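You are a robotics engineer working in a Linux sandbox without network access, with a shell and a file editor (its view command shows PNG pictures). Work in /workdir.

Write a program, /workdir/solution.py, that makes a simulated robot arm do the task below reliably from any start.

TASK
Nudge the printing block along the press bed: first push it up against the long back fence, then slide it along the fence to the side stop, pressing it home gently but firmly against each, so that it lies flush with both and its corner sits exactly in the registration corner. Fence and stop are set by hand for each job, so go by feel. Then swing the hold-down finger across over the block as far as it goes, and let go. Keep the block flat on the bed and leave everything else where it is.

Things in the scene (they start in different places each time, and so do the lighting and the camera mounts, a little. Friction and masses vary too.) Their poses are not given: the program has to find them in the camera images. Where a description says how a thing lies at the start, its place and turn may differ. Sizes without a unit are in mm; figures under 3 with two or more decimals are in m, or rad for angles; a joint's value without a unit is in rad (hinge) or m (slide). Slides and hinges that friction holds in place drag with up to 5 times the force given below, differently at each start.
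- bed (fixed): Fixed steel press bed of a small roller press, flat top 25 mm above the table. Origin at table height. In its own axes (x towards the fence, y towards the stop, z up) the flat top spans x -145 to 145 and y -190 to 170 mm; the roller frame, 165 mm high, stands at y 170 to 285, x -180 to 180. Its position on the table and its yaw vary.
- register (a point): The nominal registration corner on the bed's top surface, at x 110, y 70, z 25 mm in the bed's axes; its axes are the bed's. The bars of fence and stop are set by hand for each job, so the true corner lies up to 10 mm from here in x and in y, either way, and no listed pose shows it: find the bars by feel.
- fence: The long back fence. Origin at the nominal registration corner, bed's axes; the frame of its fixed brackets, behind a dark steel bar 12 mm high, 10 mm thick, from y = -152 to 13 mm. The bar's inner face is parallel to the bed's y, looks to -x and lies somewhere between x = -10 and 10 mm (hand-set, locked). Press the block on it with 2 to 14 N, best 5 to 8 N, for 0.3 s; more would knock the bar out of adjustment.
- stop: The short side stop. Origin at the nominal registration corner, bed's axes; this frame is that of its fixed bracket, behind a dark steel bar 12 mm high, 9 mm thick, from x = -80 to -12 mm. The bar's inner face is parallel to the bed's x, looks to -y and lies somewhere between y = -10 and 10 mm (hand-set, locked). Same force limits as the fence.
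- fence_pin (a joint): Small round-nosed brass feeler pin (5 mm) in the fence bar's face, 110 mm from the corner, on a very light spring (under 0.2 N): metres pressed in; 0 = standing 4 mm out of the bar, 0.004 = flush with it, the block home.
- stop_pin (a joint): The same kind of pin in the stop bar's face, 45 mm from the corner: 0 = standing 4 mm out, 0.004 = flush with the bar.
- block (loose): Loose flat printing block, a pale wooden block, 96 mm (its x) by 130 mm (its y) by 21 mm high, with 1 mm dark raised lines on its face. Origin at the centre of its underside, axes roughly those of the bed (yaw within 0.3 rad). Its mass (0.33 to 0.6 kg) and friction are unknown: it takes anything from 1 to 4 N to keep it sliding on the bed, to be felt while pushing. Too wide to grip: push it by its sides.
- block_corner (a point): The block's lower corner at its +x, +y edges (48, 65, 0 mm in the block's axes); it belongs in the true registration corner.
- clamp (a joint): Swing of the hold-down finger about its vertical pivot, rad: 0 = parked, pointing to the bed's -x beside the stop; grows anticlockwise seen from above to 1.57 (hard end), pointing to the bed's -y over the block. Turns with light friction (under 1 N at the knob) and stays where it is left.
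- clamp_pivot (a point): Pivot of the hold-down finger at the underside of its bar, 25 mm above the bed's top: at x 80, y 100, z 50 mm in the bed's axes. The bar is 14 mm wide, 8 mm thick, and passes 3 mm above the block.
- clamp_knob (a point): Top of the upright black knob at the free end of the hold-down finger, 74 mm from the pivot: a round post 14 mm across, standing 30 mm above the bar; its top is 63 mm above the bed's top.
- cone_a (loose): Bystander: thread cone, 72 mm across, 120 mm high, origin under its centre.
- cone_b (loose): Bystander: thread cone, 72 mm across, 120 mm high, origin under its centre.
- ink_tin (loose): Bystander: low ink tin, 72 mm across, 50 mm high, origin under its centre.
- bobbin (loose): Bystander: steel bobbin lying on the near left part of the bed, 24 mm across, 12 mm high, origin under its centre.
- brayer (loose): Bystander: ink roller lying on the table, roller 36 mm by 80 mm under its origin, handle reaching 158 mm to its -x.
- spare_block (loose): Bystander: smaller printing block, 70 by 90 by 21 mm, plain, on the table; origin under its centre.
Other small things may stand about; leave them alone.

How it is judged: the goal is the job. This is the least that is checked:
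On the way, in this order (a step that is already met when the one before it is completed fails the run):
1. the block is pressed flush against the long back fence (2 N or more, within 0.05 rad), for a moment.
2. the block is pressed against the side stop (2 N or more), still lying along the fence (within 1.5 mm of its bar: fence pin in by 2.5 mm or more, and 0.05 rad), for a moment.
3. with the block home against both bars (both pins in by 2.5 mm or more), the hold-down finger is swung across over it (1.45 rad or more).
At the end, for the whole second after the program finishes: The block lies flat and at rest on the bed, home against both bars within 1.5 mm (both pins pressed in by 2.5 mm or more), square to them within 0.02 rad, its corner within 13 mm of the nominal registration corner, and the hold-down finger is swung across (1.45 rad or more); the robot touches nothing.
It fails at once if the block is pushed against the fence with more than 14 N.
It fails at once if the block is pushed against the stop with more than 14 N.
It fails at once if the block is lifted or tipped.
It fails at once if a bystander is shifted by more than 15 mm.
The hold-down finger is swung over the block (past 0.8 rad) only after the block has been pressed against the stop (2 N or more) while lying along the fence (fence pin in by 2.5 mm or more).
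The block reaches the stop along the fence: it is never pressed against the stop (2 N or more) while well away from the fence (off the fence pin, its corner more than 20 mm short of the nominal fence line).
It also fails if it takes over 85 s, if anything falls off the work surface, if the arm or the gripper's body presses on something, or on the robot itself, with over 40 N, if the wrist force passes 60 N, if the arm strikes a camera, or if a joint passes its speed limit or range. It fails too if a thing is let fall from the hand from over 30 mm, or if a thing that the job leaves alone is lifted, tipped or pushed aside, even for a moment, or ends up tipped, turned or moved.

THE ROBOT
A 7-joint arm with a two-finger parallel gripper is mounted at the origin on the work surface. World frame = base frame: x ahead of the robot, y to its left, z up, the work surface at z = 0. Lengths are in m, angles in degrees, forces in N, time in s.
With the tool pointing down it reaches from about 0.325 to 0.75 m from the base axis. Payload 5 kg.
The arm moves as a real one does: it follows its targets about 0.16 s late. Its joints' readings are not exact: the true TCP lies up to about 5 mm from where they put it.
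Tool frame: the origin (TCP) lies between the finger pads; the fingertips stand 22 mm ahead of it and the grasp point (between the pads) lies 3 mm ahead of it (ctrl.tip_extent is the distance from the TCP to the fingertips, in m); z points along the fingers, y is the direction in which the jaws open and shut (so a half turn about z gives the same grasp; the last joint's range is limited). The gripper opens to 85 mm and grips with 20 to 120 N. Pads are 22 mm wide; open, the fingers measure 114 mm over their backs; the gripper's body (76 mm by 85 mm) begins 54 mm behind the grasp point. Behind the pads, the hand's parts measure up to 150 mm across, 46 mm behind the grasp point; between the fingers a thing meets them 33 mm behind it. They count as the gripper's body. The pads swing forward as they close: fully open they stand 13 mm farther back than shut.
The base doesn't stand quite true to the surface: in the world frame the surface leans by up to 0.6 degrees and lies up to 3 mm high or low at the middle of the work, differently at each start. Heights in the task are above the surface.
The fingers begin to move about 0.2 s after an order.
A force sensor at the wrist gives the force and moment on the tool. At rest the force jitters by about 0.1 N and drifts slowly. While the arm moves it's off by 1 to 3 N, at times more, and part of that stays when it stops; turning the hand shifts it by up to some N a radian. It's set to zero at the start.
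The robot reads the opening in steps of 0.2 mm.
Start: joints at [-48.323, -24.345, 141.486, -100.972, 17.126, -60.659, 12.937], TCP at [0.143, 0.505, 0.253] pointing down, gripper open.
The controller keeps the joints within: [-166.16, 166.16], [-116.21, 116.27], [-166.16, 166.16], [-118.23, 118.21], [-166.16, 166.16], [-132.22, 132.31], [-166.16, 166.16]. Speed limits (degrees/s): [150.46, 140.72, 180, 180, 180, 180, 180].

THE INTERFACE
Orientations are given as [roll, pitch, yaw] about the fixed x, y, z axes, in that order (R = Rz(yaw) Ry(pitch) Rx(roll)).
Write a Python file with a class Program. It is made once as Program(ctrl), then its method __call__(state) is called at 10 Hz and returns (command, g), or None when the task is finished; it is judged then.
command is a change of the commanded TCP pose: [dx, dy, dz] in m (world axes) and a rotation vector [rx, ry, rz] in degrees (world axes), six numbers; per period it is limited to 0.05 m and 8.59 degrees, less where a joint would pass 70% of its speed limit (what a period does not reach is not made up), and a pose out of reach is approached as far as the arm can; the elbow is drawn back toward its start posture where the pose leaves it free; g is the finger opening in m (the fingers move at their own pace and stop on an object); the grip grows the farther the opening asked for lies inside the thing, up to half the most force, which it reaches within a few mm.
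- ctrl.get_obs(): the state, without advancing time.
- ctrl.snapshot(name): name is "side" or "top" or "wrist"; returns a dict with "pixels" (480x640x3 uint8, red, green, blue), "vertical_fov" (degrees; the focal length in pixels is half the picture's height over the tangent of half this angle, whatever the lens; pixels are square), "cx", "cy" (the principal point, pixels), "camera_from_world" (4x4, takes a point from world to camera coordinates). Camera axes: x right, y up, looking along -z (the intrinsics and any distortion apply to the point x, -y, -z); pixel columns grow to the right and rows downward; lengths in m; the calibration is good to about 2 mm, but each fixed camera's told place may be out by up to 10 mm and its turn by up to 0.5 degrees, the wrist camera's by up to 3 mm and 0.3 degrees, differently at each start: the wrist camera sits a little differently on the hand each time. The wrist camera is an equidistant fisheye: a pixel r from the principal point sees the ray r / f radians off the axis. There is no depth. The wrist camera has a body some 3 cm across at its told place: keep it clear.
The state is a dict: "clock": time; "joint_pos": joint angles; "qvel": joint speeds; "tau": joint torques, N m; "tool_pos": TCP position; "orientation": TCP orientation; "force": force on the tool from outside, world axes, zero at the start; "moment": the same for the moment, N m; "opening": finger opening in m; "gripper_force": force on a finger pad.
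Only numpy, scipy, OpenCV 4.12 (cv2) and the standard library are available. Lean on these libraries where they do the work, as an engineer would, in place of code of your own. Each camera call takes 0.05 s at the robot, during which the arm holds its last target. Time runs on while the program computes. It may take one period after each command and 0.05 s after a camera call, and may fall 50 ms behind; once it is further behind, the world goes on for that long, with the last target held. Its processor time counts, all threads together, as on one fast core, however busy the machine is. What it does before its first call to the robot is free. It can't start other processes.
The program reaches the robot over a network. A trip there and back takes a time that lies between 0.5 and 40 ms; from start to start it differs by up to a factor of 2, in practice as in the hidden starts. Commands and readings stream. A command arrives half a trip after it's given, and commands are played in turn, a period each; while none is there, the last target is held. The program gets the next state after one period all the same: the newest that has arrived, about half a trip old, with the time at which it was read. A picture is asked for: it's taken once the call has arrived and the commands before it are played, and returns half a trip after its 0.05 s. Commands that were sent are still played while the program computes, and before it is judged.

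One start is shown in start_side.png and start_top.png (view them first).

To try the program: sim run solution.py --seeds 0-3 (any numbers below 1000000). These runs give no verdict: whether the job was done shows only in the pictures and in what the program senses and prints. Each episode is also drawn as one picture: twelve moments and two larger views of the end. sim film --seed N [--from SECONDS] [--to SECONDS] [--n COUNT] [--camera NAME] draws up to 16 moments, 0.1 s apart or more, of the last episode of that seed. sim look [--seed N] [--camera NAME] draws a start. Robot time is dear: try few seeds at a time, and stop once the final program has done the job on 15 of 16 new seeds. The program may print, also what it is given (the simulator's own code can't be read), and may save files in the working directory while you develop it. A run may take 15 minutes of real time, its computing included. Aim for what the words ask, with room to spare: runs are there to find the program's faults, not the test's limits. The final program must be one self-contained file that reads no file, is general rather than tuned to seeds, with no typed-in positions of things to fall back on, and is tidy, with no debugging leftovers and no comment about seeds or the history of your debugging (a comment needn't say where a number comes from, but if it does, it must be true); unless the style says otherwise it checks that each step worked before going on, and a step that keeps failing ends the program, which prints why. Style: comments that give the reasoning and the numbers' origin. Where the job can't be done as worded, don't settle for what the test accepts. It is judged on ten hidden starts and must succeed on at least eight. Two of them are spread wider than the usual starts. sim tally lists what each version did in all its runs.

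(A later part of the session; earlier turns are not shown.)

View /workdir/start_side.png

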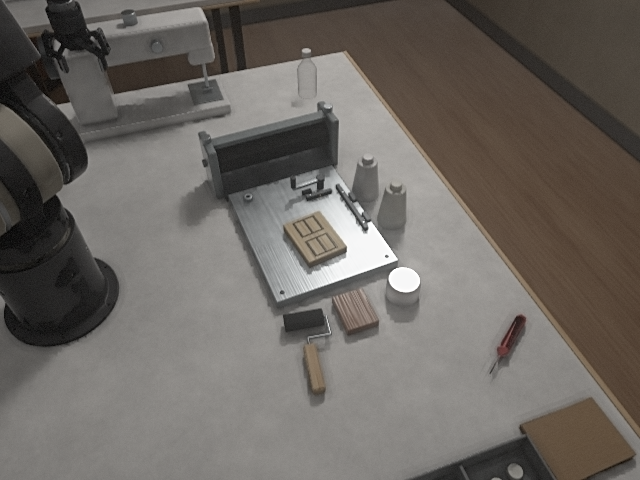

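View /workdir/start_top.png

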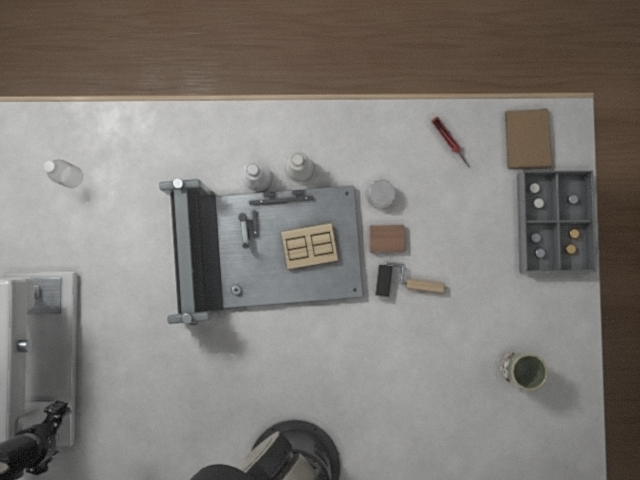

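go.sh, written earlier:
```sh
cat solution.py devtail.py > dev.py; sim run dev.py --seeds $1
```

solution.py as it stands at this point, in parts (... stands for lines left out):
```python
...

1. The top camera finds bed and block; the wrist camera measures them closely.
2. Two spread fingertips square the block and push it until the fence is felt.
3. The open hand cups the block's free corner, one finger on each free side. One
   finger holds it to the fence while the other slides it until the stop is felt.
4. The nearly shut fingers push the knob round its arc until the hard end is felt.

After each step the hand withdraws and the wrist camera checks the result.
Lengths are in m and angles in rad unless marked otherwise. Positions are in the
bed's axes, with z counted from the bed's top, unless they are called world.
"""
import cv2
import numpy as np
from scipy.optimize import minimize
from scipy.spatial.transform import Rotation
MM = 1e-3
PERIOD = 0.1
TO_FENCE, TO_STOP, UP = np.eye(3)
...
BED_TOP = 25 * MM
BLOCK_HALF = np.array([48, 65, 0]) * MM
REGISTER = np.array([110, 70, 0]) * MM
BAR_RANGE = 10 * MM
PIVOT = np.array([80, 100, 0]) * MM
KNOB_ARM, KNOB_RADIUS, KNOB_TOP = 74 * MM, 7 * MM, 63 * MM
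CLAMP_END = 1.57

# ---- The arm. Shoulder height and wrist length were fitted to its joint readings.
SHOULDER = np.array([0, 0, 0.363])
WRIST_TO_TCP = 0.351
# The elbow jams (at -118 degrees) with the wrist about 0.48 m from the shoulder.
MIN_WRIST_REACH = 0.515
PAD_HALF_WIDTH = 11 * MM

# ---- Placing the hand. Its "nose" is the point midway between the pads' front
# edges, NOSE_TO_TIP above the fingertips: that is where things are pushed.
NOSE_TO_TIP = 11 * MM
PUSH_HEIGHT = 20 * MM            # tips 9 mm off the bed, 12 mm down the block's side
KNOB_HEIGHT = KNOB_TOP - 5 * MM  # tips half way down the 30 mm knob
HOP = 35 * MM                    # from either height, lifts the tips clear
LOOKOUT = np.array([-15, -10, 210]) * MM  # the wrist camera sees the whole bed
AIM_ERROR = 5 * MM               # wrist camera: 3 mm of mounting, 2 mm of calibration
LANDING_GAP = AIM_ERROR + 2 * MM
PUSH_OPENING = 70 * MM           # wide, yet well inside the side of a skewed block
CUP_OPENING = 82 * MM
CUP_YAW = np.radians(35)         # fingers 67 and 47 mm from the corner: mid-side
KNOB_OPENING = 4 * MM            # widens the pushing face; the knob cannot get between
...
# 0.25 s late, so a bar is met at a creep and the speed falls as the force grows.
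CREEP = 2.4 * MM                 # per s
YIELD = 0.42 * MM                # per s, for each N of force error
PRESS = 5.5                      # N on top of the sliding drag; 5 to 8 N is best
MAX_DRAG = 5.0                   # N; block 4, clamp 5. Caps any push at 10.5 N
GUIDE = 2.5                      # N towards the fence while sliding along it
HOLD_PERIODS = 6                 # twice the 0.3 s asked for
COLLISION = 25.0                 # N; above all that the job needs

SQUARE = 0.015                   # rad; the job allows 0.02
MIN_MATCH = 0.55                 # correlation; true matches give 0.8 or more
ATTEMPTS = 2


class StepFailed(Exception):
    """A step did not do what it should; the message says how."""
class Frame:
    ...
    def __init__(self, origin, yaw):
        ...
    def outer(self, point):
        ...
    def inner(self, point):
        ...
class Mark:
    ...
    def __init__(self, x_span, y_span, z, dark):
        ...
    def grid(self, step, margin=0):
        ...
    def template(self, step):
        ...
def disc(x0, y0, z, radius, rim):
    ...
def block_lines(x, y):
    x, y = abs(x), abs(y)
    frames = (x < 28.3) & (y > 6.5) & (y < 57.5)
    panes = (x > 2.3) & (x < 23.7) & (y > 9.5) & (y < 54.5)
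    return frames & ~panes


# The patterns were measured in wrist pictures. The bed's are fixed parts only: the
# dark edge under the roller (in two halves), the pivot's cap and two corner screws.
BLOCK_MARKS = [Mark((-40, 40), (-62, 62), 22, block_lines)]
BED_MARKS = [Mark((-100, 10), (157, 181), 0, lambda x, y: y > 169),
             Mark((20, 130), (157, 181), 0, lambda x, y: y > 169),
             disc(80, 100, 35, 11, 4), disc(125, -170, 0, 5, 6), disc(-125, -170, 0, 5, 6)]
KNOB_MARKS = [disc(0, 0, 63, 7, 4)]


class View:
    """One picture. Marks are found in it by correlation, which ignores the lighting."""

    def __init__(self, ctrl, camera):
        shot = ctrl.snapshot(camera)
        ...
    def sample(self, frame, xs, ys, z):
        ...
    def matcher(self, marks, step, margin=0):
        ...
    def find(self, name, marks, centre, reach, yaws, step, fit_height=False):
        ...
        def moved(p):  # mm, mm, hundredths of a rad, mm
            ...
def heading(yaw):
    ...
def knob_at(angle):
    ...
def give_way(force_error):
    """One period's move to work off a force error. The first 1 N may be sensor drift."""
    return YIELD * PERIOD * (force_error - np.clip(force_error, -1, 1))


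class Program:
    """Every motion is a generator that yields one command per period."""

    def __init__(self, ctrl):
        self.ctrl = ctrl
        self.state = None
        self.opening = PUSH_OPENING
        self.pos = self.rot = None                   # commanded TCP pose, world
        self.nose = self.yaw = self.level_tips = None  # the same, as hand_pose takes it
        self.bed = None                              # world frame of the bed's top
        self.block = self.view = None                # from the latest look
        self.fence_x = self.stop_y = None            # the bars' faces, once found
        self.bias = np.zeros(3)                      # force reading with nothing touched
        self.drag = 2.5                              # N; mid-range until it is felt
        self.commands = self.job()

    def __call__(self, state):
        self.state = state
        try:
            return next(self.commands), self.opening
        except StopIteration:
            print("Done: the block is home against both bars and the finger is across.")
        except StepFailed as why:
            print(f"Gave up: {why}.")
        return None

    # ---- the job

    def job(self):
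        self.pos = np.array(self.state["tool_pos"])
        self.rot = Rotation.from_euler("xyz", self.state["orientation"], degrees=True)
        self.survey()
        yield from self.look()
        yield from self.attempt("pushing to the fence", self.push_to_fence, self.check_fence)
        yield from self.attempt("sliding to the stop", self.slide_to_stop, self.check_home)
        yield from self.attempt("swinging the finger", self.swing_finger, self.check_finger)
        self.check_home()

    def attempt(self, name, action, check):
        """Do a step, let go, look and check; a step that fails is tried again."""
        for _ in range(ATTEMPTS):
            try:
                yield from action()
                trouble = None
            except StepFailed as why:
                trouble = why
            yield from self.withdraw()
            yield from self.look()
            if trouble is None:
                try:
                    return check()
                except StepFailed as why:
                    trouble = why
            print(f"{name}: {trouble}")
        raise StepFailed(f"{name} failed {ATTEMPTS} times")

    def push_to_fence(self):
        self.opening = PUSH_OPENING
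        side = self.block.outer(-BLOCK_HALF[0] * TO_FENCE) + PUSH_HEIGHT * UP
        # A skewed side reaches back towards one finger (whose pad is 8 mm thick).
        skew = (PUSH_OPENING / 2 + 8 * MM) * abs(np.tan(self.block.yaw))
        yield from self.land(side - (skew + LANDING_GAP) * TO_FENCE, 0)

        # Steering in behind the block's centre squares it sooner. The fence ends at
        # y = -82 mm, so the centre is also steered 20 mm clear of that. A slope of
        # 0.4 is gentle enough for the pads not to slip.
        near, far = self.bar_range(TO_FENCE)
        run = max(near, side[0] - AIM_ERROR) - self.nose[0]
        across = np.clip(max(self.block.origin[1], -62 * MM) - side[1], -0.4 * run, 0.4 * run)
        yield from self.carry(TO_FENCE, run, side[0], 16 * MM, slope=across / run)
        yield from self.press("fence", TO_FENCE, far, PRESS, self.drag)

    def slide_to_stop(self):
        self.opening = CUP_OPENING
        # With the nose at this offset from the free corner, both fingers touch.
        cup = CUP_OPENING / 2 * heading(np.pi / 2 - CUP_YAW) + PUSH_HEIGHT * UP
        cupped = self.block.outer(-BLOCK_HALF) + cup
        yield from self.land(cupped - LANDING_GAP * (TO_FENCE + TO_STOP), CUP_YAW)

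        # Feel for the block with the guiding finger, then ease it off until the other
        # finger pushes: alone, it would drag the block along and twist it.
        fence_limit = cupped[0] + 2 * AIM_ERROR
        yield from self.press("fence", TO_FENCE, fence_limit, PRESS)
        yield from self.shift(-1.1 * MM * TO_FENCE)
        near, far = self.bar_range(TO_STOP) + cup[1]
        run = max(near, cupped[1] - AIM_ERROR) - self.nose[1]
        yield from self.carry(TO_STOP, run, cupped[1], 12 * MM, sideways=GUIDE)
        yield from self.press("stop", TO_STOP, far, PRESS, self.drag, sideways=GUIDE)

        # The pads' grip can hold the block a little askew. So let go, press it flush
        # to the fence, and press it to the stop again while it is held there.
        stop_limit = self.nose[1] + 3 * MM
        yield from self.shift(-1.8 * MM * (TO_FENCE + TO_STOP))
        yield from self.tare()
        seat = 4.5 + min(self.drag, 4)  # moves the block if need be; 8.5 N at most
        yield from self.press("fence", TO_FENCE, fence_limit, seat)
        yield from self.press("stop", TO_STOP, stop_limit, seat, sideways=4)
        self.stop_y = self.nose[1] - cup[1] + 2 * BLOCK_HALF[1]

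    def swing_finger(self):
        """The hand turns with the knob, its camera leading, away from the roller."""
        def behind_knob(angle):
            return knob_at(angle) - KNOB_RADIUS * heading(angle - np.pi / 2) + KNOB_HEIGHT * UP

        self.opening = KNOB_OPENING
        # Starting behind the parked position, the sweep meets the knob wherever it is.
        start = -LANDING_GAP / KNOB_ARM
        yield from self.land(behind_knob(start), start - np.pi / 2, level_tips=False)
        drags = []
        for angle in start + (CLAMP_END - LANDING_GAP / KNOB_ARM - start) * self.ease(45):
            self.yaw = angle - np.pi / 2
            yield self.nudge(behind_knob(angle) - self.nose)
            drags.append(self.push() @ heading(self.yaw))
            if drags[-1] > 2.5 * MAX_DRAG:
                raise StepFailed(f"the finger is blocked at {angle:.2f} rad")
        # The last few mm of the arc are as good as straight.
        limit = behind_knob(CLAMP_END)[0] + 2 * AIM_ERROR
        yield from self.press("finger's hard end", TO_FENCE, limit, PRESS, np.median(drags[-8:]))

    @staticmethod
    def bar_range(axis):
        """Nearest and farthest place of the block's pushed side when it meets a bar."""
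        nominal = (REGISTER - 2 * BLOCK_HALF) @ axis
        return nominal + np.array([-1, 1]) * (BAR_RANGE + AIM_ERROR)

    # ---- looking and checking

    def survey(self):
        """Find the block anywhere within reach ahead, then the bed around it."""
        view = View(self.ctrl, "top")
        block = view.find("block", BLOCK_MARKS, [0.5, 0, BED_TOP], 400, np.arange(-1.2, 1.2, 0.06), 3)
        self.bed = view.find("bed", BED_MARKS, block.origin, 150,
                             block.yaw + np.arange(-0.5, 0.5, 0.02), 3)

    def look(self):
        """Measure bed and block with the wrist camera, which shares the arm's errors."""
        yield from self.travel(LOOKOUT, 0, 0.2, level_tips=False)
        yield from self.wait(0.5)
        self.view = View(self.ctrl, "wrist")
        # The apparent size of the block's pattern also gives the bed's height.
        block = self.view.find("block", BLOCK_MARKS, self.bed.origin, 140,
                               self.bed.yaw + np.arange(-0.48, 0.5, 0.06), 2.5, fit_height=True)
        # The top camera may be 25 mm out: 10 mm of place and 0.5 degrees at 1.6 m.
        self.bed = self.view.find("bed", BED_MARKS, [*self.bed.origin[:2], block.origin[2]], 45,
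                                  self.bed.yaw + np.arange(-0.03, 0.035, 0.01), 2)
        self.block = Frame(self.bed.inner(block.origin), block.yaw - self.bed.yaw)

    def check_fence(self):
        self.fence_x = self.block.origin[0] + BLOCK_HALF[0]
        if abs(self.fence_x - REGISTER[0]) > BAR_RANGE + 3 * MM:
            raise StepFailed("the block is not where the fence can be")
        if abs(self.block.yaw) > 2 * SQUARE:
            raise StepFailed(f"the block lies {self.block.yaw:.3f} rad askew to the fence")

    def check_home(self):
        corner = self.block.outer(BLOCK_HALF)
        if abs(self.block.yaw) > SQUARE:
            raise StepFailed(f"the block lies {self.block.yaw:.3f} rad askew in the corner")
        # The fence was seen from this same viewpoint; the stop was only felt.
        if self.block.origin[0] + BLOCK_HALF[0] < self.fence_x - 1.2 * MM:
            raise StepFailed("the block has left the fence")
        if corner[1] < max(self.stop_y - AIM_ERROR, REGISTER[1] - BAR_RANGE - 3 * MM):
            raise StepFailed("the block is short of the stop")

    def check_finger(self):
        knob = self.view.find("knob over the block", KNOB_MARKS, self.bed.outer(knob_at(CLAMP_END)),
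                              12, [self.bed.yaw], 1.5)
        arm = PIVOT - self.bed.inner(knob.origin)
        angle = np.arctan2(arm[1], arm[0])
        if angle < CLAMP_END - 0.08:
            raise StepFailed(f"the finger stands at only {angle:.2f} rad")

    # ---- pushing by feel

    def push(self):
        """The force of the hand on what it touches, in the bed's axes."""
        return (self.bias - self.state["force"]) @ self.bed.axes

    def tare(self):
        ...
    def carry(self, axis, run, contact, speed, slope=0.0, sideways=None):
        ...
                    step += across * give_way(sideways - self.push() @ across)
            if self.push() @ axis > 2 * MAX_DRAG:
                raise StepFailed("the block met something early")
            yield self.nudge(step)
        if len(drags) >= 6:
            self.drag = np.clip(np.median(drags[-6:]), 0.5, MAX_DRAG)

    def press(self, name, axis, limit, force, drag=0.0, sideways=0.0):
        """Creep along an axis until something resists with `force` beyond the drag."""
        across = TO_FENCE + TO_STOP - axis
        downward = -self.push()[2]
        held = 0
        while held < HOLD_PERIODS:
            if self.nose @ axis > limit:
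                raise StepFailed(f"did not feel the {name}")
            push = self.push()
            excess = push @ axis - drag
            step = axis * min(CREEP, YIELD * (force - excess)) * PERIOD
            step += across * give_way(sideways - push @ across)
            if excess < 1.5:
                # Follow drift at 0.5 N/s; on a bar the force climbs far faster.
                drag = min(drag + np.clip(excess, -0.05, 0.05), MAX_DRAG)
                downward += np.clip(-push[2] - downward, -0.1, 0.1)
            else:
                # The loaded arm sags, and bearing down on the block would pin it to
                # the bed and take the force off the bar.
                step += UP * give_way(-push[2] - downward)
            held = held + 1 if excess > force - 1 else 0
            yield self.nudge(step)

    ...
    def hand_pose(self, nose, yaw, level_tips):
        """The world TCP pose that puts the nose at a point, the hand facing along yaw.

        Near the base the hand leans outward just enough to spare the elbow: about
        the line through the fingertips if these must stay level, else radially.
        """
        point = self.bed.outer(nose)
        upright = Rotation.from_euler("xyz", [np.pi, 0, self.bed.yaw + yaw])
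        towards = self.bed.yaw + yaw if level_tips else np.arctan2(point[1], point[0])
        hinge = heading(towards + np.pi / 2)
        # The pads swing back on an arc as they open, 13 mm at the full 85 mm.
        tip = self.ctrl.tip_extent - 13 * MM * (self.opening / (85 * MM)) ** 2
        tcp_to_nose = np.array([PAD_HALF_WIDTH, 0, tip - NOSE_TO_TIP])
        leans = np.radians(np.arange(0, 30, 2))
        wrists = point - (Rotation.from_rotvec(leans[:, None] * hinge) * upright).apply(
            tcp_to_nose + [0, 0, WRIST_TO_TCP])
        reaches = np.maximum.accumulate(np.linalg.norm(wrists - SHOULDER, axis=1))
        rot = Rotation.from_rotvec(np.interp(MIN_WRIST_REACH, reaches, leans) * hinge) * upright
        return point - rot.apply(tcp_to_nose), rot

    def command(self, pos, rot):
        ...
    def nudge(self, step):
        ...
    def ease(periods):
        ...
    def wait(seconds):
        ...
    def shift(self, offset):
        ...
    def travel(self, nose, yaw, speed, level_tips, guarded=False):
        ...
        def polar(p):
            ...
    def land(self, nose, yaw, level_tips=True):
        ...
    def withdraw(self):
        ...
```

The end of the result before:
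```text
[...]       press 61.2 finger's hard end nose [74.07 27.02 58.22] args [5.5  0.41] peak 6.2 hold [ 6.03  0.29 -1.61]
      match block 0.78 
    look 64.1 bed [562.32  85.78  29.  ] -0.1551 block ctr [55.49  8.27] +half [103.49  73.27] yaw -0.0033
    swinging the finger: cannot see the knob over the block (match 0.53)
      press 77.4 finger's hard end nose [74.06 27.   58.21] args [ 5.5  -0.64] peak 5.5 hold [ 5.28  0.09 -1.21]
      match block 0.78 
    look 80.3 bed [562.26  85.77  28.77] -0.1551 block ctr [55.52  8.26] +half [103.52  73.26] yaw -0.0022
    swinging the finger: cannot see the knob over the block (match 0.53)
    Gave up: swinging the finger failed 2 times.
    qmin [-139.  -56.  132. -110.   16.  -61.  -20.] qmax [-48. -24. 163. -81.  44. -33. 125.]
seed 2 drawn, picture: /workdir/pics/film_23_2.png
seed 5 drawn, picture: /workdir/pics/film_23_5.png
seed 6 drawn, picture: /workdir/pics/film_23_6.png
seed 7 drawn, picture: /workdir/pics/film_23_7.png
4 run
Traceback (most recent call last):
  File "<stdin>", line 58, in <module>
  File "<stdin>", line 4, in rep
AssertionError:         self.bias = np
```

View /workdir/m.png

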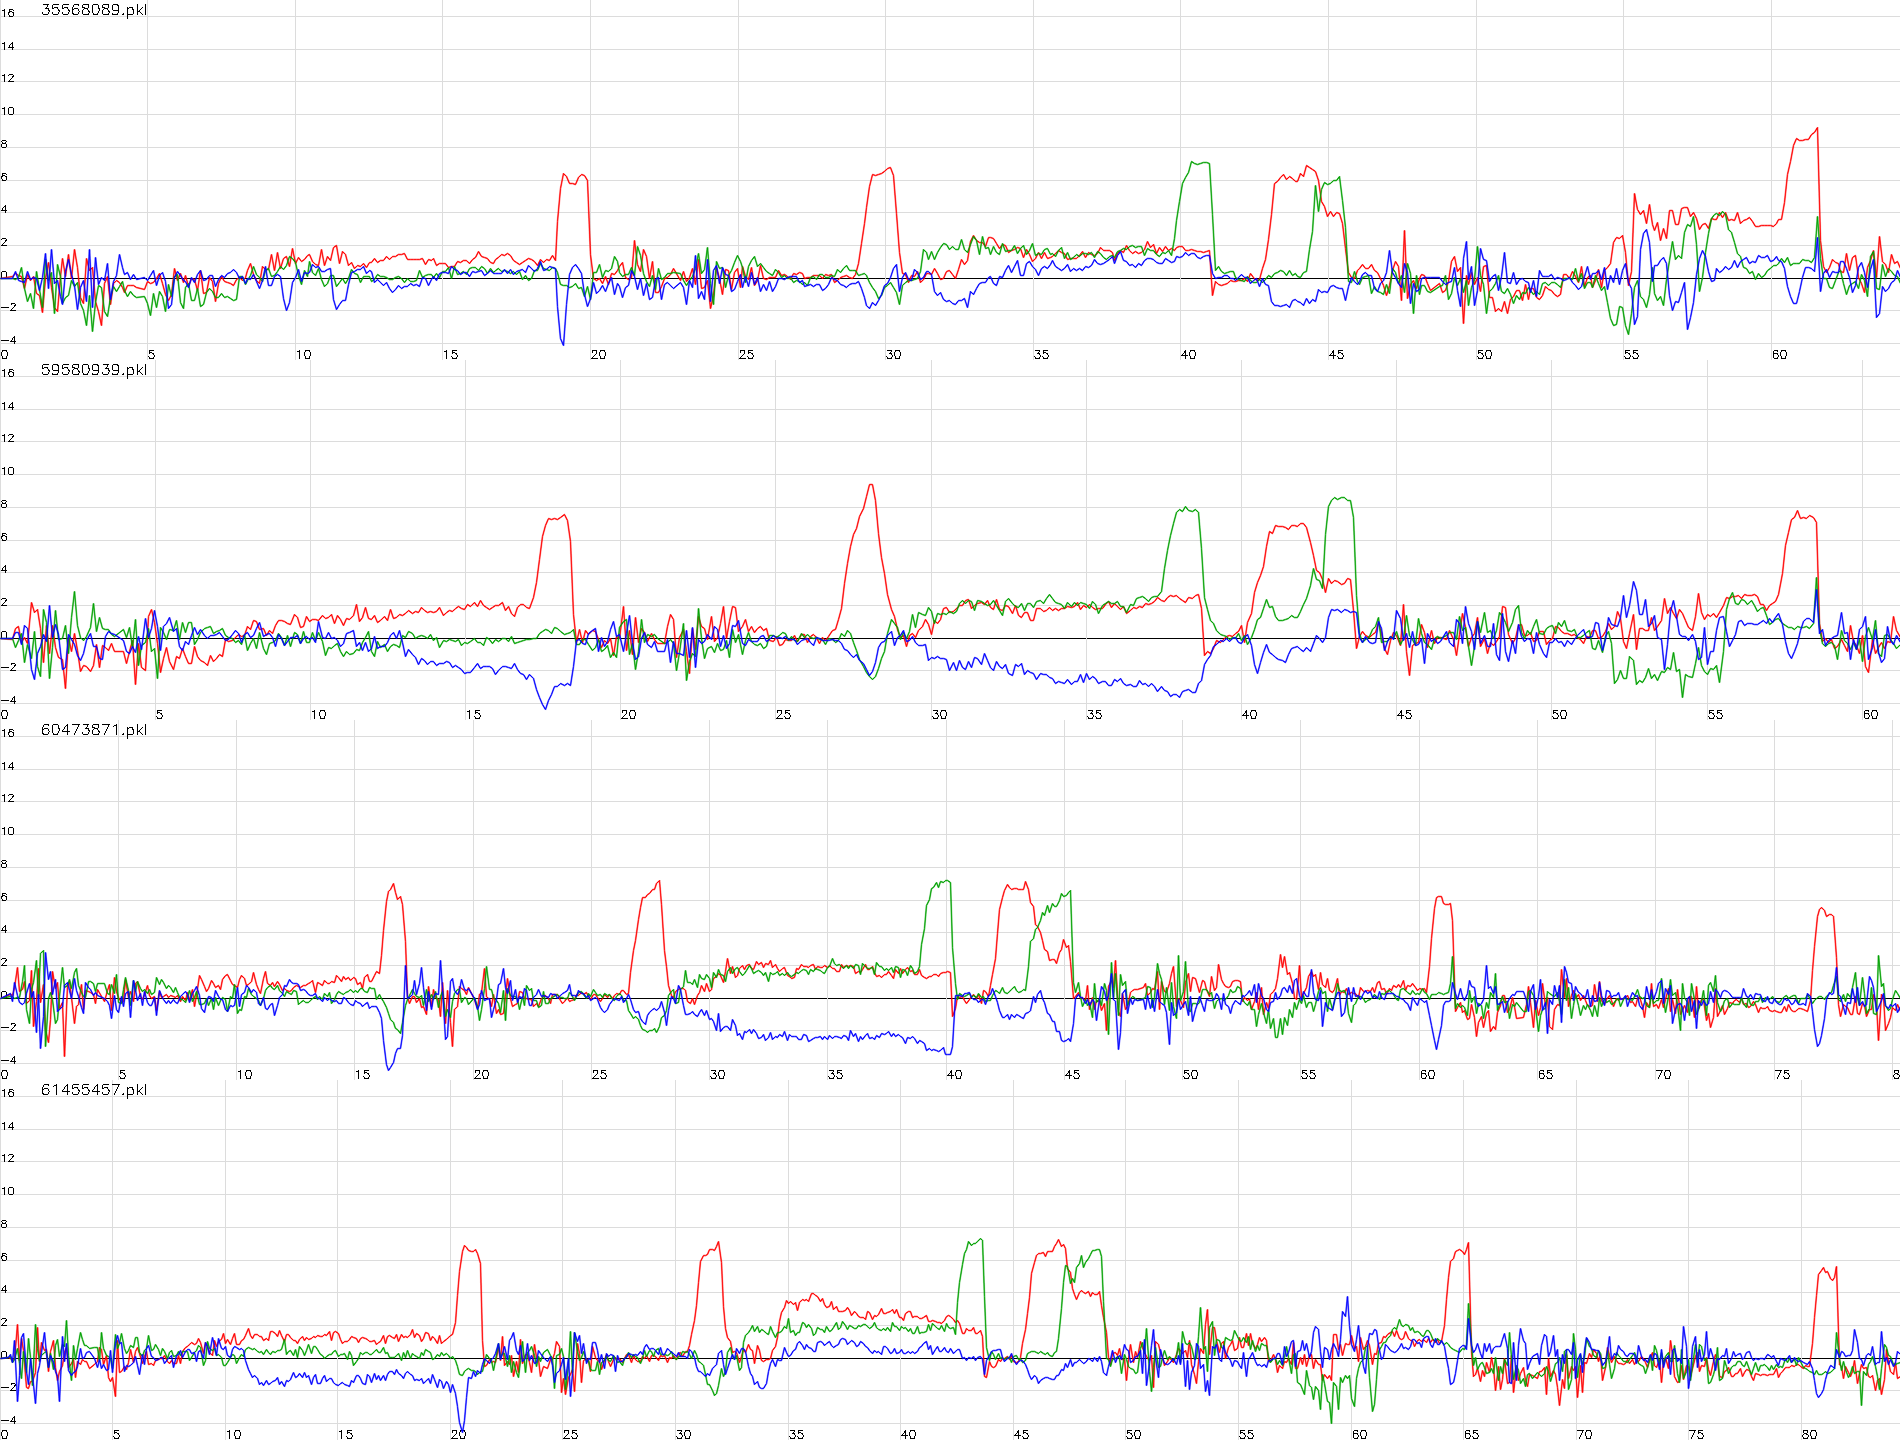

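```bash
cd /workdir; python3 -c "
import pickle,glob,numpy as np
from scipy.spatial.transform import Rotation as R
np.set_printoptions(precision=0,suppress=True,linewidth=200)
for f in ['d/r_1799218751361455457.pkl','d/r_1799218751359580939.pkl']:
  log,sn=pickle.load(open(f,'rb'));print()
  for l in log[:690:3]:
    w=l['tool_pos']-.351*R.from_euler('xyz',l['orientation'],degrees=True).apply([0,0,1])-[0,0,.363]
    if l['joint_pos'][3]<-112.5: print('%.1f %.3f'%(l['clock'],np.linalg.norm(w)),l['tool_pos']*1e3,l['orientation'],l['joint_pos'],l['tau'])
"
```

```text

3.0 0.521 [454.  76. 239.] [180.   1.   4.] [ -97.  -22.  125. -114.   22.  -57.   13.] [  6.  43. -13.  18.   1.   1.   0.]
3.3 0.517 [454.  38. 238.] [180.   1.  -2.] [-101.  -22.  123. -114.   23.  -57.   13.] [  4.  44. -13.  18.   0.   1.   0.]
3.6 0.515 [453.  22. 238.] [180.   2.  -4.] [-102.  -22.  123. -115.   23.  -57.   13.] [  4.  43. -13.  18.   0.   1.   0.]
3.9 0.515 [453.  21. 238.] [180.   2.  -4.] [-102.  -22.  123. -115.   23.  -57.   13.] [ -9.  44. -14.  17.   0.   1.   0.]
4.3 0.515 [453.  21. 236.] [180.   2.  -4.] [-103.  -22.  123. -115.   23.  -56.   13.] [-49.  -5.  12.  17.   1.   2.  -0.]
4.6 0.512 [450.  18. 215.] [180.   3.  -4.] [-108.  -25.  129. -115.   25.  -55.   11.] [-36.  -3.   1.  25.   1.   2.  -0.]
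4.9 0.509 [444.   9. 172.] [180.   7.  -4.] [-117.  -31.  138. -114.   30.  -53.    7.] [ -3.  40. -12.  22.   1.   1.  -0.]
23.2 0.509 [473.  12. 177.] [-180.    1.   -4.] [-116.  -29.  138. -114.   27.  -48.   10.] [ 29.  61. -24.  15.  -3.  -2.   0.]
23.5 0.513 [464.  27. 227.] [-180.    0.   -4.] [-105.  -22.  127. -115.   22.  -53.   15.] [-32. -20.  -2.  17.  -3.  -1.   0.]
23.8 0.515 [460.  31. 242.] [-180.   -0.   -4.] [-100.  -19.  123. -115.   20.  -55.   16.] [-24.  -3.  -8.  18.  -3.  -1.   0.]
24.1 0.515 [459.  27. 242.] [180.   0.  -4.] [-100.  -20.  123. -115.   20.  -55.   16.] [  4.  50. -13.  19.  -3.  -2.   0.]
24.5 0.514 [461.  28. 238.] [-180.   -0.   -3.] [-101.  -20.  124. -115.   20.  -55.   15.] [-73.  -8.  12.  17.   1.   2.  -0.]
24.8 0.511 [470.  15. 213.] [-180.   -0.    3.] [-110.  -23.  133. -115.   21.  -51.    8.] [-36.   5.   0.  26.   1.   2.  -0.]
25.1 0.509 [483.  -9. 171.] [180.   0.  12.] [-122.  -28.  143. -115.   23.  -45.   -3.] [ -6.  43. -10.  23.   0.   2.  -0.]
25.4 0.511 [496. -34. 126.] [180.   0.  22.] [-132.  -33.  152. -113.   23.  -40.  -15.] [ 13.  78. -16.  20.  -1.   1.  -0.]
50.9 0.512 [491.  11. 153.] [180.   0.  16.] [-120.  -33.  141. -113.   29.  -44.  -11.] [ 36.  69. -30.  14.  -4.  -2.   0.]
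51.2 0.512 [472.  24. 209.] [-180.    0.    3.] [-108.  -28.  127. -114.   28.  -52.    1.] [-19.   8.  -8.  17.  -3.  -1.   0.]
51.5 0.514 [460.  31. 237.] [-180.    0.   -3.] [-101.  -26.  119. -114.   27.  -56.    7.] [-53.  17.   7.  24.  -3.  -1.   0.]
51.8 0.515 [459.  28. 239.] [180.   0.  -4.] [-101.  -26.  118. -114.   27.  -57.    8.] [ -3.  43. -15.  24.  -3.  -2.   0.]
52.2 0.515 [460.  29. 239.] [180.   0.  -4.] [-101.  -26.  118. -114.   27.  -57.    8.] [ -4.   7. -11.  25.   1.  -1.   0.]
52.5 0.516 [463.  36. 234.] [-180.    0.   -9.] [-101.  -28.  119. -113.   30.  -57.   12.] [-10.   9. -10.  25.   1.   1.   0.]
67.5 0.521 [465.  33. 247.] [-179.   -0.   -4.] [-107.  -12.  138. -116.   10.  -56.   30.] [-50. -93.   7.  23.  -2.  -1.   0.]
67.8 0.519 [460.  29. 252.] [-180.   -0.   -4.] [-105.   -9.  137. -116.    8.  -57.   32.] [-6. 22. -8. 20. -3. -1.  0.]
68.3 0.519 [460.  28. 252.] [-180.   -0.   -4.] [-105.   -9.  137. -116.    8.  -57.   32.] [ 8.  2. -8. 21. -2. -1.  0.]
68.6 0.519 [461.  33. 249.] [-180.    0.   -7.] [-105.  -11.  137. -116.    9.  -56.   33.] [-11. -29. -10.  27.   1.   2.   0.]
68.9 0.520 [467.  44. 237.] [180.   0. -16.] [-106.  -16.  136. -115.   13.  -54.   39.] [ -7.   4. -11.  27.   1.   2.   0.]
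69.2 0.522 [475.  63. 219.] [180.  -0. -31.] [-106.  -22.  135. -113.   20.  -52.   49.] [ -5.  26. -15.  25.   1.   2.   0.]

2.7 0.523 [439. 162. 240.] [180.   0.   2.] [ -87.  -24.  123. -113.   24.  -56.   23.] [  4.  33. -13.  18.   0.   1.   0.]
3.0 0.517 [446. 122. 238.] [180.   0.  -5.] [ -90.  -24.  122. -114.   25.  -56.   24.] [  4.  38. -13.  18.   0.   2.   0.]
3.3 0.515 [448. 105. 237.] [180.   0.  -8.] [ -92.  -24.  121. -114.   25.  -56.   24.] [  4.  36. -14.  18.   0.   2.   0.]
3.6 0.515 [448. 104. 237.] [180.   0.  -8.] [ -92.  -24.  121. -114.   25.  -56.   24.] [ -9.  36. -16.  17.   0.   2.   0.]
4.1 0.515 [448. 104. 236.] [180.   1.  -8.] [ -92.  -24.  121. -114.   25.  -56.   24.] [-47.  15.  10.  16.   1.   2.  -0.]
4.4 0.512 [440. 100. 217.] [180.   3.  -8.] [ -97.  -26.  127. -114.   27.  -55.   23.] [-43.   1.   3.  25.   1.   1.  -0.]
4.7 0.509 [425.  92. 177.] [180.   8.  -8.] [-107.  -31.  137. -113.   32.  -55.   19.] [-10.  25. -10.  22.   1.   1.  -0.]
20.3 0.510 [462.  83. 170.] [-180.    3.   -7.] [-110.  -30.  140. -114.   28.  -49.   21.] [ 25.  60. -23.  15.  -3.  -2.   0.]
20.6 0.515 [456. 102. 220.] [-180.    1.   -7.] [ -98.  -23.  130. -115.   23.  -53.   27.] [-36. -13.  -3.  17.  -3.  -1.   0.]
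20.9 0.517 [454. 107. 236.] [-180.    0.   -7.] [ -94.  -21.  126. -115.   21.  -54.   29.] [-23.   5. -10.  17.  -3.  -1.   0.]
21.2 0.517 [454. 103. 235.] [180.  -0.  -7.] [ -94.  -21.  126. -115.   21.  -55.   29.] [  4.  53. -14.  18.  -3.  -2.   0.]
21.6 0.517 [456. 104. 232.] [-180.    0.   -6.] [ -95.  -21.  127. -115.   21.  -54.   28.] [-71.  -4.  10.  16.   1.   2.  -0.]
21.9 0.513 [462.  88. 207.] [180.   1.  -0.] [-103.  -24.  135. -115.   22.  -51.   20.] [-35.  11.  -0.  25.   1.   2.  -0.]
22.2 0.511 [472.  61. 165.] [180.   2.   9.] [-114.  -29.  145. -114.   23.  -46.    9.] [ -5.  44. -10.  22.   0.   2.  -0.]
22.5 0.511 [480.  33. 120.] [180.   3.  18.] [-124.  -34.  153. -113.   23.  -42.   -3.] [ 13.  79. -16.  19.  -3.   1.  -0.]
45.6 0.511 [468.  94. 186.] [180.   0.   4.] [-104.  -30.  133. -114.   29.  -49.    9.] [  1.  28. -17.  15.  -3.  -2.   0.]
45.9 0.514 [456. 105. 226.] [-180.    0.   -5.] [ -95.  -27.  123. -114.   28.  -54.   19.] [-53.  13.   7.  23.  -3.  -1.   0.]
46.2 0.516 [454. 105. 232.] [180.   0.  -7.] [ -93.  -27.  121. -114.   28.  -56.   21.] [ -6.  44. -17.  24.  -3.  -2.   0.]
46.6 0.516 [454. 104. 233.] [180.  -0.  -7.] [ -93.  -27.  120. -113.   28.  -56.   21.] [  5.  43. -16.  24.  -2.  -2.   0.]
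46.9 0.517 [456. 110. 231.] [-180.    0.  -10.] [ -94.  -28.  121. -113.   29.  -56.   23.] [-19.  -8.  -9.  25.   1.   0.   0.]
60.7 0.524 [460. 109. 242.] [-179.   -0.   -7.] [-101.  -14.  140. -114.   11.  -55.   41.] [-48. -81.   3.  23.  -2.  -1.   0.]
61.0 0.522 [455. 105. 246.] [-180.   -0.   -7.] [ -99.  -12.  139. -115.    9.  -56.   43.] [ -6.  34. -10.  20.  -3.  -2.   0.]
```

```bash
cd /workdir; cat > patch1.py <<'E'
s=open('solution.py').read()
def rep(a,b):
    global s
    assert s.count(a)==1,a
    s=s.replace(a,b)
i=s.index('    def slide_to_stop');j=s.index('    def swing_finger')
s=s[:i]+'''    def slide_to_stop(self):
        self.opening = CUP_OPENING
        # With the nose at this offset from the free corner, both fingers touch.
        cup = CUP_OPENING / 2 * heading(np.pi / 2 - CUP_YAW) + PUSH_HEIGHT * UP
        cupped = self.block.outer(-BLOCK_HALF) + cup
        fence_limit = cupped[0] + 2 * AIM_ERROR
        near, far = self.bar_range(TO_STOP) + cup[1]
        yield from self.land(cupped - LANDING_GAP * (TO_FENCE + TO_STOP), CUP_YAW)

        if self.stop_y is None:  # a block that has been there only needs seating again
            # Feel for the block with the guiding finger, then ease it off until the
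            # other finger pushes: alone, it would drag the block along and twist it.
            yield from self.press("fence", TO_FENCE, fence_limit, PRESS, periods=2)
            yield from self.shift(-1.1 * MM * TO_FENCE)
            run = max(near, cupped[1] - AIM_ERROR) - self.nose[1]
            yield from self.carry(TO_STOP, run, cupped[1], 12 * MM, sideways=GUIDE)
            yield from self.press("stop", TO_STOP, far, PRESS, self.drag, sideways=GUIDE)
            yield from self.shift(-RELEASE * (TO_FENCE + TO_STOP))
            yield from self.tare()

        # Two gripping pads can hold the block askew, or pull it off a bar as they let
        # go. So it is seated by one finger at a time, each leaving the way it came.
        seat = 4.5 + min(self.drag, 4)  # moves the block if need be; 8.5 N at most
        yield from self.press("fence", TO_FENCE, fence_limit, seat)
        yield from self.shift(-RELEASE * TO_FENCE)
        yield from self.wait(0.2)
        yield from self.press("stop", TO_STOP, far, seat, sideways=GUIDE / 2)
        self.stop_y = self.nose[1] - cup[1] + 2 * BLOCK_HALF[1]
        yield from self.shift(-2 * RELEASE * TO_STOP)
        yield from self.wait(0.2)

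'''+s[j:]
i=s.index('    def check_finger');j=s.index('    # ---- pushing by feel')
s=s[:i]+'''    def check_finger(self):
        """The knob is judged by feel: it must have stopped dead where the arc ends."""
        if self.finger_angle < CLAMP_END - AIM_ERROR / KNOB_ARM:
            raise StepFailed(f"the finger stopped at {self.finger_angle:.2f} rad")

'''+s[j:]
rep('KNOB_MARKS = [disc(0, 0, 63, 7, 4)]\n','')
rep('''        limit = behind_knob(CLAMP_END)[0] + 2 * AIM_ERROR
        yield from self.press("finger's hard end", TO_FENCE, limit, PRESS, np.median(drags[-8:]))
''','''        end = behind_knob(CLAMP_END)[0]
        yield from self.press("finger's hard end", TO_FENCE, end + 2 * AIM_ERROR, PRESS,
                              np.median(drags[-8:]), periods=3)
        self.finger_angle = CLAMP_END + (self.nose[0] - end) / KNOB_ARM
''')
rep('self.ease(45)','self.ease(40)')
rep('''        self.block = self.view = None                # from the latest look
''','''        self.block = None                            # its frame, from the latest look
''')
rep('''        self.bias = np.zeros''','''        self.finger_angle = None                     # where its hard end was felt
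        self.bias = np.zeros''')
s=s.replace('self.view','view')
rep('the wrist camera checks the result.','the wrist camera checks the block.')
rep('drag=0.0, sideways=0.0):','drag=0.0, sideways=0.0, periods=HOLD_PERIODS):')
rep('''        held = 0
        while held < HOLD_PERIODS:''','''        pressed = settled = 0
        while settled < periods and pressed < periods + 15:''')
rep('''            held = held + 1 if excess > force - 1 else 0
''','''            # A sideways load means that the block is still turning flush: wait for
            # that to pass, though not for ever.
            pressed = pressed + 1 if excess > force - 1 else 0
            settled = settled + 1 if pressed and abs(sideways - push @ across) < 2 else 0
''')
rep('''COLLISION =''','''RELEASE = 2 * MM                 # unloads a finger, joint stiction included
COLLISION =''')
rep('SQUARE = 0.015                   # rad; the job allows 0.02','SQUARE = 0.011                   # rad; 1.2 mm at the fence pin, of 1.5 mm allowed')
rep('''        if abs(self.block.yaw) > 2 * SQUARE:''','''        if abs(self.block.yaw) > 0.03:  # 0.05 is allowed at this stage''')
rep('''# The fence was seen from this same viewpoint; the stop was only felt.''','''# The block was seen on the fence from this same viewpoint; the stop was felt.''')
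rep('''# The elbow jams (at -118 degrees) with the wrist about 0.48 m from the shoulder.
MIN_WRIST_REACH = 0.515
''','''# The elbow jams at -118 degrees. To stay some degrees clear, the wrist keeps this far
# from the shoulder at bed level, and farther higher up, where the elbow folds more.
MIN_WRIST_REACH, REACH_PER_HEIGHT = 0.515, 0.12
''')
rep('''        rot = Rotation.from_rotvec(np.interp(MIN_WRIST_REACH, reaches, leans) * hinge) * upright
''','''        lean = np.interp(MIN_WRIST_REACH + REACH_PER_HEIGHT * nose[2], reaches, leans)
        rot = Rotation.from_rotvec(lean * hinge) * upright
''')
rep('LOOKOUT = np.array([-15, -10, 210]) * MM  # the wrist camera sees the whole bed','LOOKOUT = np.array([15, -10, 210]) * MM  # block and bed are in the wrist camera\'s view')
rep('''disc(125, -170, 0, 5, 6), disc(-125, -170, 0, 5, 6)]
''','''disc(125, -170, 0, 5, 6)]
NEAR_SCREW = disc(-125, -170, 0, 5, 6)  # the fingers can hide it from the wrist camera
''')
rep('and two corner screws.','and the corner screws.')
rep('view.find("bed", BED_MARKS, block.origin, 150','view.find("bed", BED_MARKS + [NEAR_SCREW], block.origin, 150')
rep('''        self.bed = view.find("bed", BED_MARKS, [*self.bed.origin[:2], block.origin[2]], 45,
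                                  self''','''        self.bed = view.find("bed", BED_MARKS, [*self.bed.origin[:2], block.origin[2]], 45,
                             self''')
rep('''fit_height=True)
        # The top''','''fit_height=True)
        # The top''')
rep('''self.bed.origin, 140,
                               self''','''self.bed.origin, 140,
                          self''')
open('solution.py','w').write(s)
E
python3 patch1.py && sh go.sh 5,8,10,11 && python3 pl.py 4
```

View /workdir/m.png

```text
seed 5: ran (62.74 s, 0.48 s of it while the program computed)
  peaks (forces smoothed over 0.04 s; joint_speed as a share of its limit): {'wrist_N': 10.25, 'joint_speed': 0.32}
  printed:
    /workdir/d/r_1799218931542974845.pkl
    look 3.7 bed [481.15 111.21  23.27] -0.1257 block ctr [-10.62 -59.08] +half [37.38  5.92] yaw -0.2689
      press 18.3 fence nose [ 10.19 -59.08  20.09] args [5.5  1.23] peak 7.6 hold [ 7.41  0.58 -3.27]
    look 21.3 bed [480.9  111.42  23.85] -0.1253 block ctr [ 60.48 -57.42] +half [108.48   7.58] yaw 0.0009
      press 27.6 fence nose [ 34.49 -95.88  20.  ] args [5.5] peak 5.9 hold [ 3.6  -0.17 -0.55]
      press 38.1 stop nose [ 33.49 -31.63  20.  ] args [5.5 2.4] peak 8.7 hold [ 3.78  8.26 -4.67]
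      press 41.2 fence nose [ 34.52 -33.86  20.07] args [6.9] peak 7.1 hold [ 6.85  1.4  -1.65]
      press 43.6 stop nose [ 32.67 -31.29  20.07] args [6.9] peak 7.2 hold [ 0.97  6.99 -0.19]
    look 47.2 bed [480.82 110.86  24.82] -0.1233 block ctr [60.7  -1.18] +half [108.7   63.82] yaw -0.0004
      press 58.5 finger's hard end nose [71.34 26.37 58.19] args [5.5  1.46] peak 7.7 hold [ 6.92  0.3  -1.4 ]
    look 61.3 bed [480.32 111.56  25.06] -0.1235 block ctr [60.9  -1.21] +half [108.9   63.79] yaw -0.0024
    Done: the block is home against both bars and the finger is across.
    qmin [-133.  -54.  124. -110.   13.  -61.  -19.] qmax [-48. -18. 163. -97.  52. -33. 122.]
seed 8: ran (62.18 s, 0.42 s of it while the program computed)
  peaks (forces smoothed over 0.04 s; joint_speed as a share of its limit): {'wrist_N': 8.34, 'joint_speed': 0.31}
  printed:
    /workdir/d/r_1799218931557752018.pkl
    look 3.8 bed [506.24 100.72  25.85] 0.1781 block ctr [ 15.69 -57.31] +half [63.69  7.69] yaw -0.0774
      press 16.5 fence nose [ 11.05 -57.32  20.27] args [5.5  1.56] peak 6.9 hold [ 6.49 -0.62 -1.88]
    look 19.5 bed [506.27 100.98  25.21] 0.1772 block ctr [ 58.27 -56.97] +half [106.27   8.03] yaw -0.0006
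      press 26.8 fence nose [ 34.79 -95.36  20.01] args [5.5] peak 5.5 hold [ 3.25 -0.46 -0.66]
      press 36.4 stop nose [ 34.02 -33.82  20.01] args [5.5  1.77] peak 7.2 hold [2.62 6.88 2.02]
      press 39.5 fence nose [ 34.99 -35.82  20.11] args [6.27] peak 6.6 hold [ 6.56 -0.59 -1.47]
      press 41.7 stop nose [ 33.34 -33.81  20.19] args [6.27] peak 5.9 hold [-0.4   5.8  -1.26]
    look 45.4 bed [506.33 100.67  26.03] 0.1782 block ctr [58.24 -2.43] +half [106.24  62.57] yaw 0.0013
      press 57.8 finger's hard end nose [74.02 26.37 58.17] args [5.5 1.9] peak 7.9 hold [ 6.9   0.81 -1.65]
    look 60.7 bed [505.98 101.17  25.66] 0.1775 block ctr [58.41 -2.4 ] +half [106.41  62.6 ] yaw -0.0013
    Done: the block is home against both bars and the finger is across.
    qmin [-137.  -51.  127. -109.   15.  -61.  -39.] qmax [-48. -23. 163. -95.  49. -33. 103.]
seed 10: ran (68.37 s, 0.52 s of it while the program computed)
  peaks (forces smoothed over 0.04 s; joint_speed as a share of its limit): {'wrist_N': 8.54, 'joint_speed': 0.32}
  printed:
    /workdir/d/r_1799218931538750429.pkl
    look 4.5 bed [542.98 -17.9   24.85] -0.2031 block ctr [  4.27 -69.32] +half [52.27 -4.32] yaw 0.2079
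      press 21.0 fence nose [ 17.45 -61.91  20.37] args [5.5 0.5] peak 6.6 hold [ 6.03 -1.21 -0.32]
    look 24.0 bed [543.   -17.64  24.33] -0.2041 block ctr [ 63.73 -64.82] +half [111.73   0.18] yaw 0.0042
      press 31.7 fence nose [  41.22 -103.42   20.02] args [5.5] peak 5.9 hold [ 3.7  -0.34 -1.21]
      press 41.8 stop nose [ 40.57 -33.83  20.02] args [5.5 1.3] peak 7.0 hold [ 1.69  6.71 -0.55]
      press 44.9 fence nose [ 41.48 -35.83  20.21] args [5.8] peak 6.3 hold [ 6.14  0.17 -1.72]
      press 47.3 stop nose [ 39.84 -33.7   20.48] args [5.8] peak 6.3 hold [-0.38  6.11 -0.78]
    look 51.0 bed [542.73 -18.17  25.55] -0.2017 block ctr [63.95  0.22] +half [111.95  65.22] yaw -0.0007
      press 64.1 finger's hard end nose [75.69 26.95 58.25] args [5.5  2.75] peak 8.0 hold [ 6.9   0.3  -1.94]
    look 67.0 bed [542.88 -17.6   25.15] -0.2038 block ctr [63.7   0.13] +half [111.7   65.13] yaw 0.0014
    Done: the block is home against both bars and the finger is across.
    qmin [-152.  -54.  131. -109.   16.  -61.  -31.] qmax [-48. -24. 163. -88.  46. -33. 115.]
seed 11: ran (73.47 s, 0.61 s of it while the program computed)
  peaks (forces smoothed over 0.04 s; joint_speed as a share of its limit): {'wrist_N': 10.67, 'joint_speed': 0.29}
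  printed:
    /workdir/d/r_1799218931538645227.pkl
    look 4.3 bed [451.7  -37.24  20.99] -0.2747 block ctr [ -7.82 -33.88] +half [40.18 31.12] yaw -0.2226
      press 24.4 fence nose [ 23.96 -33.82  20.11] args [5.5  1.64] peak 7.5 hold [ 7.28 -1.22 -2.79]
    look 27.3 bed [451.41 -36.99  22.58] -0.2740 block ctr [ 69.39 -30.96] +half [117.39  34.04] yaw -0.0016
      press 35.9 fence nose [ 48.39 -69.29  20.  ] args [5.5] peak 5.8 hold [ 4.13 -0.78  0.15]
      press 47.0 stop nose [ 47.72 -24.94  19.95] args [5.5  1.69] peak 7.6 hold [2.96 7.46 2.16]
      press 50.1 fence nose [ 48.64 -27.12  19.95] args [6.19] peak 6.7 hold [ 6.4   1.5  -0.38]
      press 52.4 stop nose [ 46.68 -24.8   19.89] args [6.19] peak 7.0 hold [0.24 6.68 1.24]
    look 56.1 bed [451.4  -37.49  21.49] -0.2739 block ctr [69.58  4.79] +half [117.58  69.79] yaw -0.0001
      press 69.2 finger's hard end nose [75.46 25.52 58.18] args [5.5  3.06] peak 9.5 hold [ 8.44  0.81 -2.51]
    look 72.0 bed [451.23 -36.65  22.52] -0.2738 block ctr [69.77  4.66] +half [117.77  69.66] yaw -0.0036
    Done: the block is home against both bars and the finger is across.
    qmin [-146.  -57.  120. -110.   15.  -65.  -25.] qmax [ -48.  -18.  160. -101.   58.  -36.  101.]
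seed 5 drawn, picture: /workdir/pics/film_27_5.png
seed 8 drawn, picture: /workdir/pics/film_27_8.png
seed 10 drawn, picture: /workdir/pics/film_27_10.png
seed 11 drawn, picture: /workdir/pics/film_27_11.png
4 run
```

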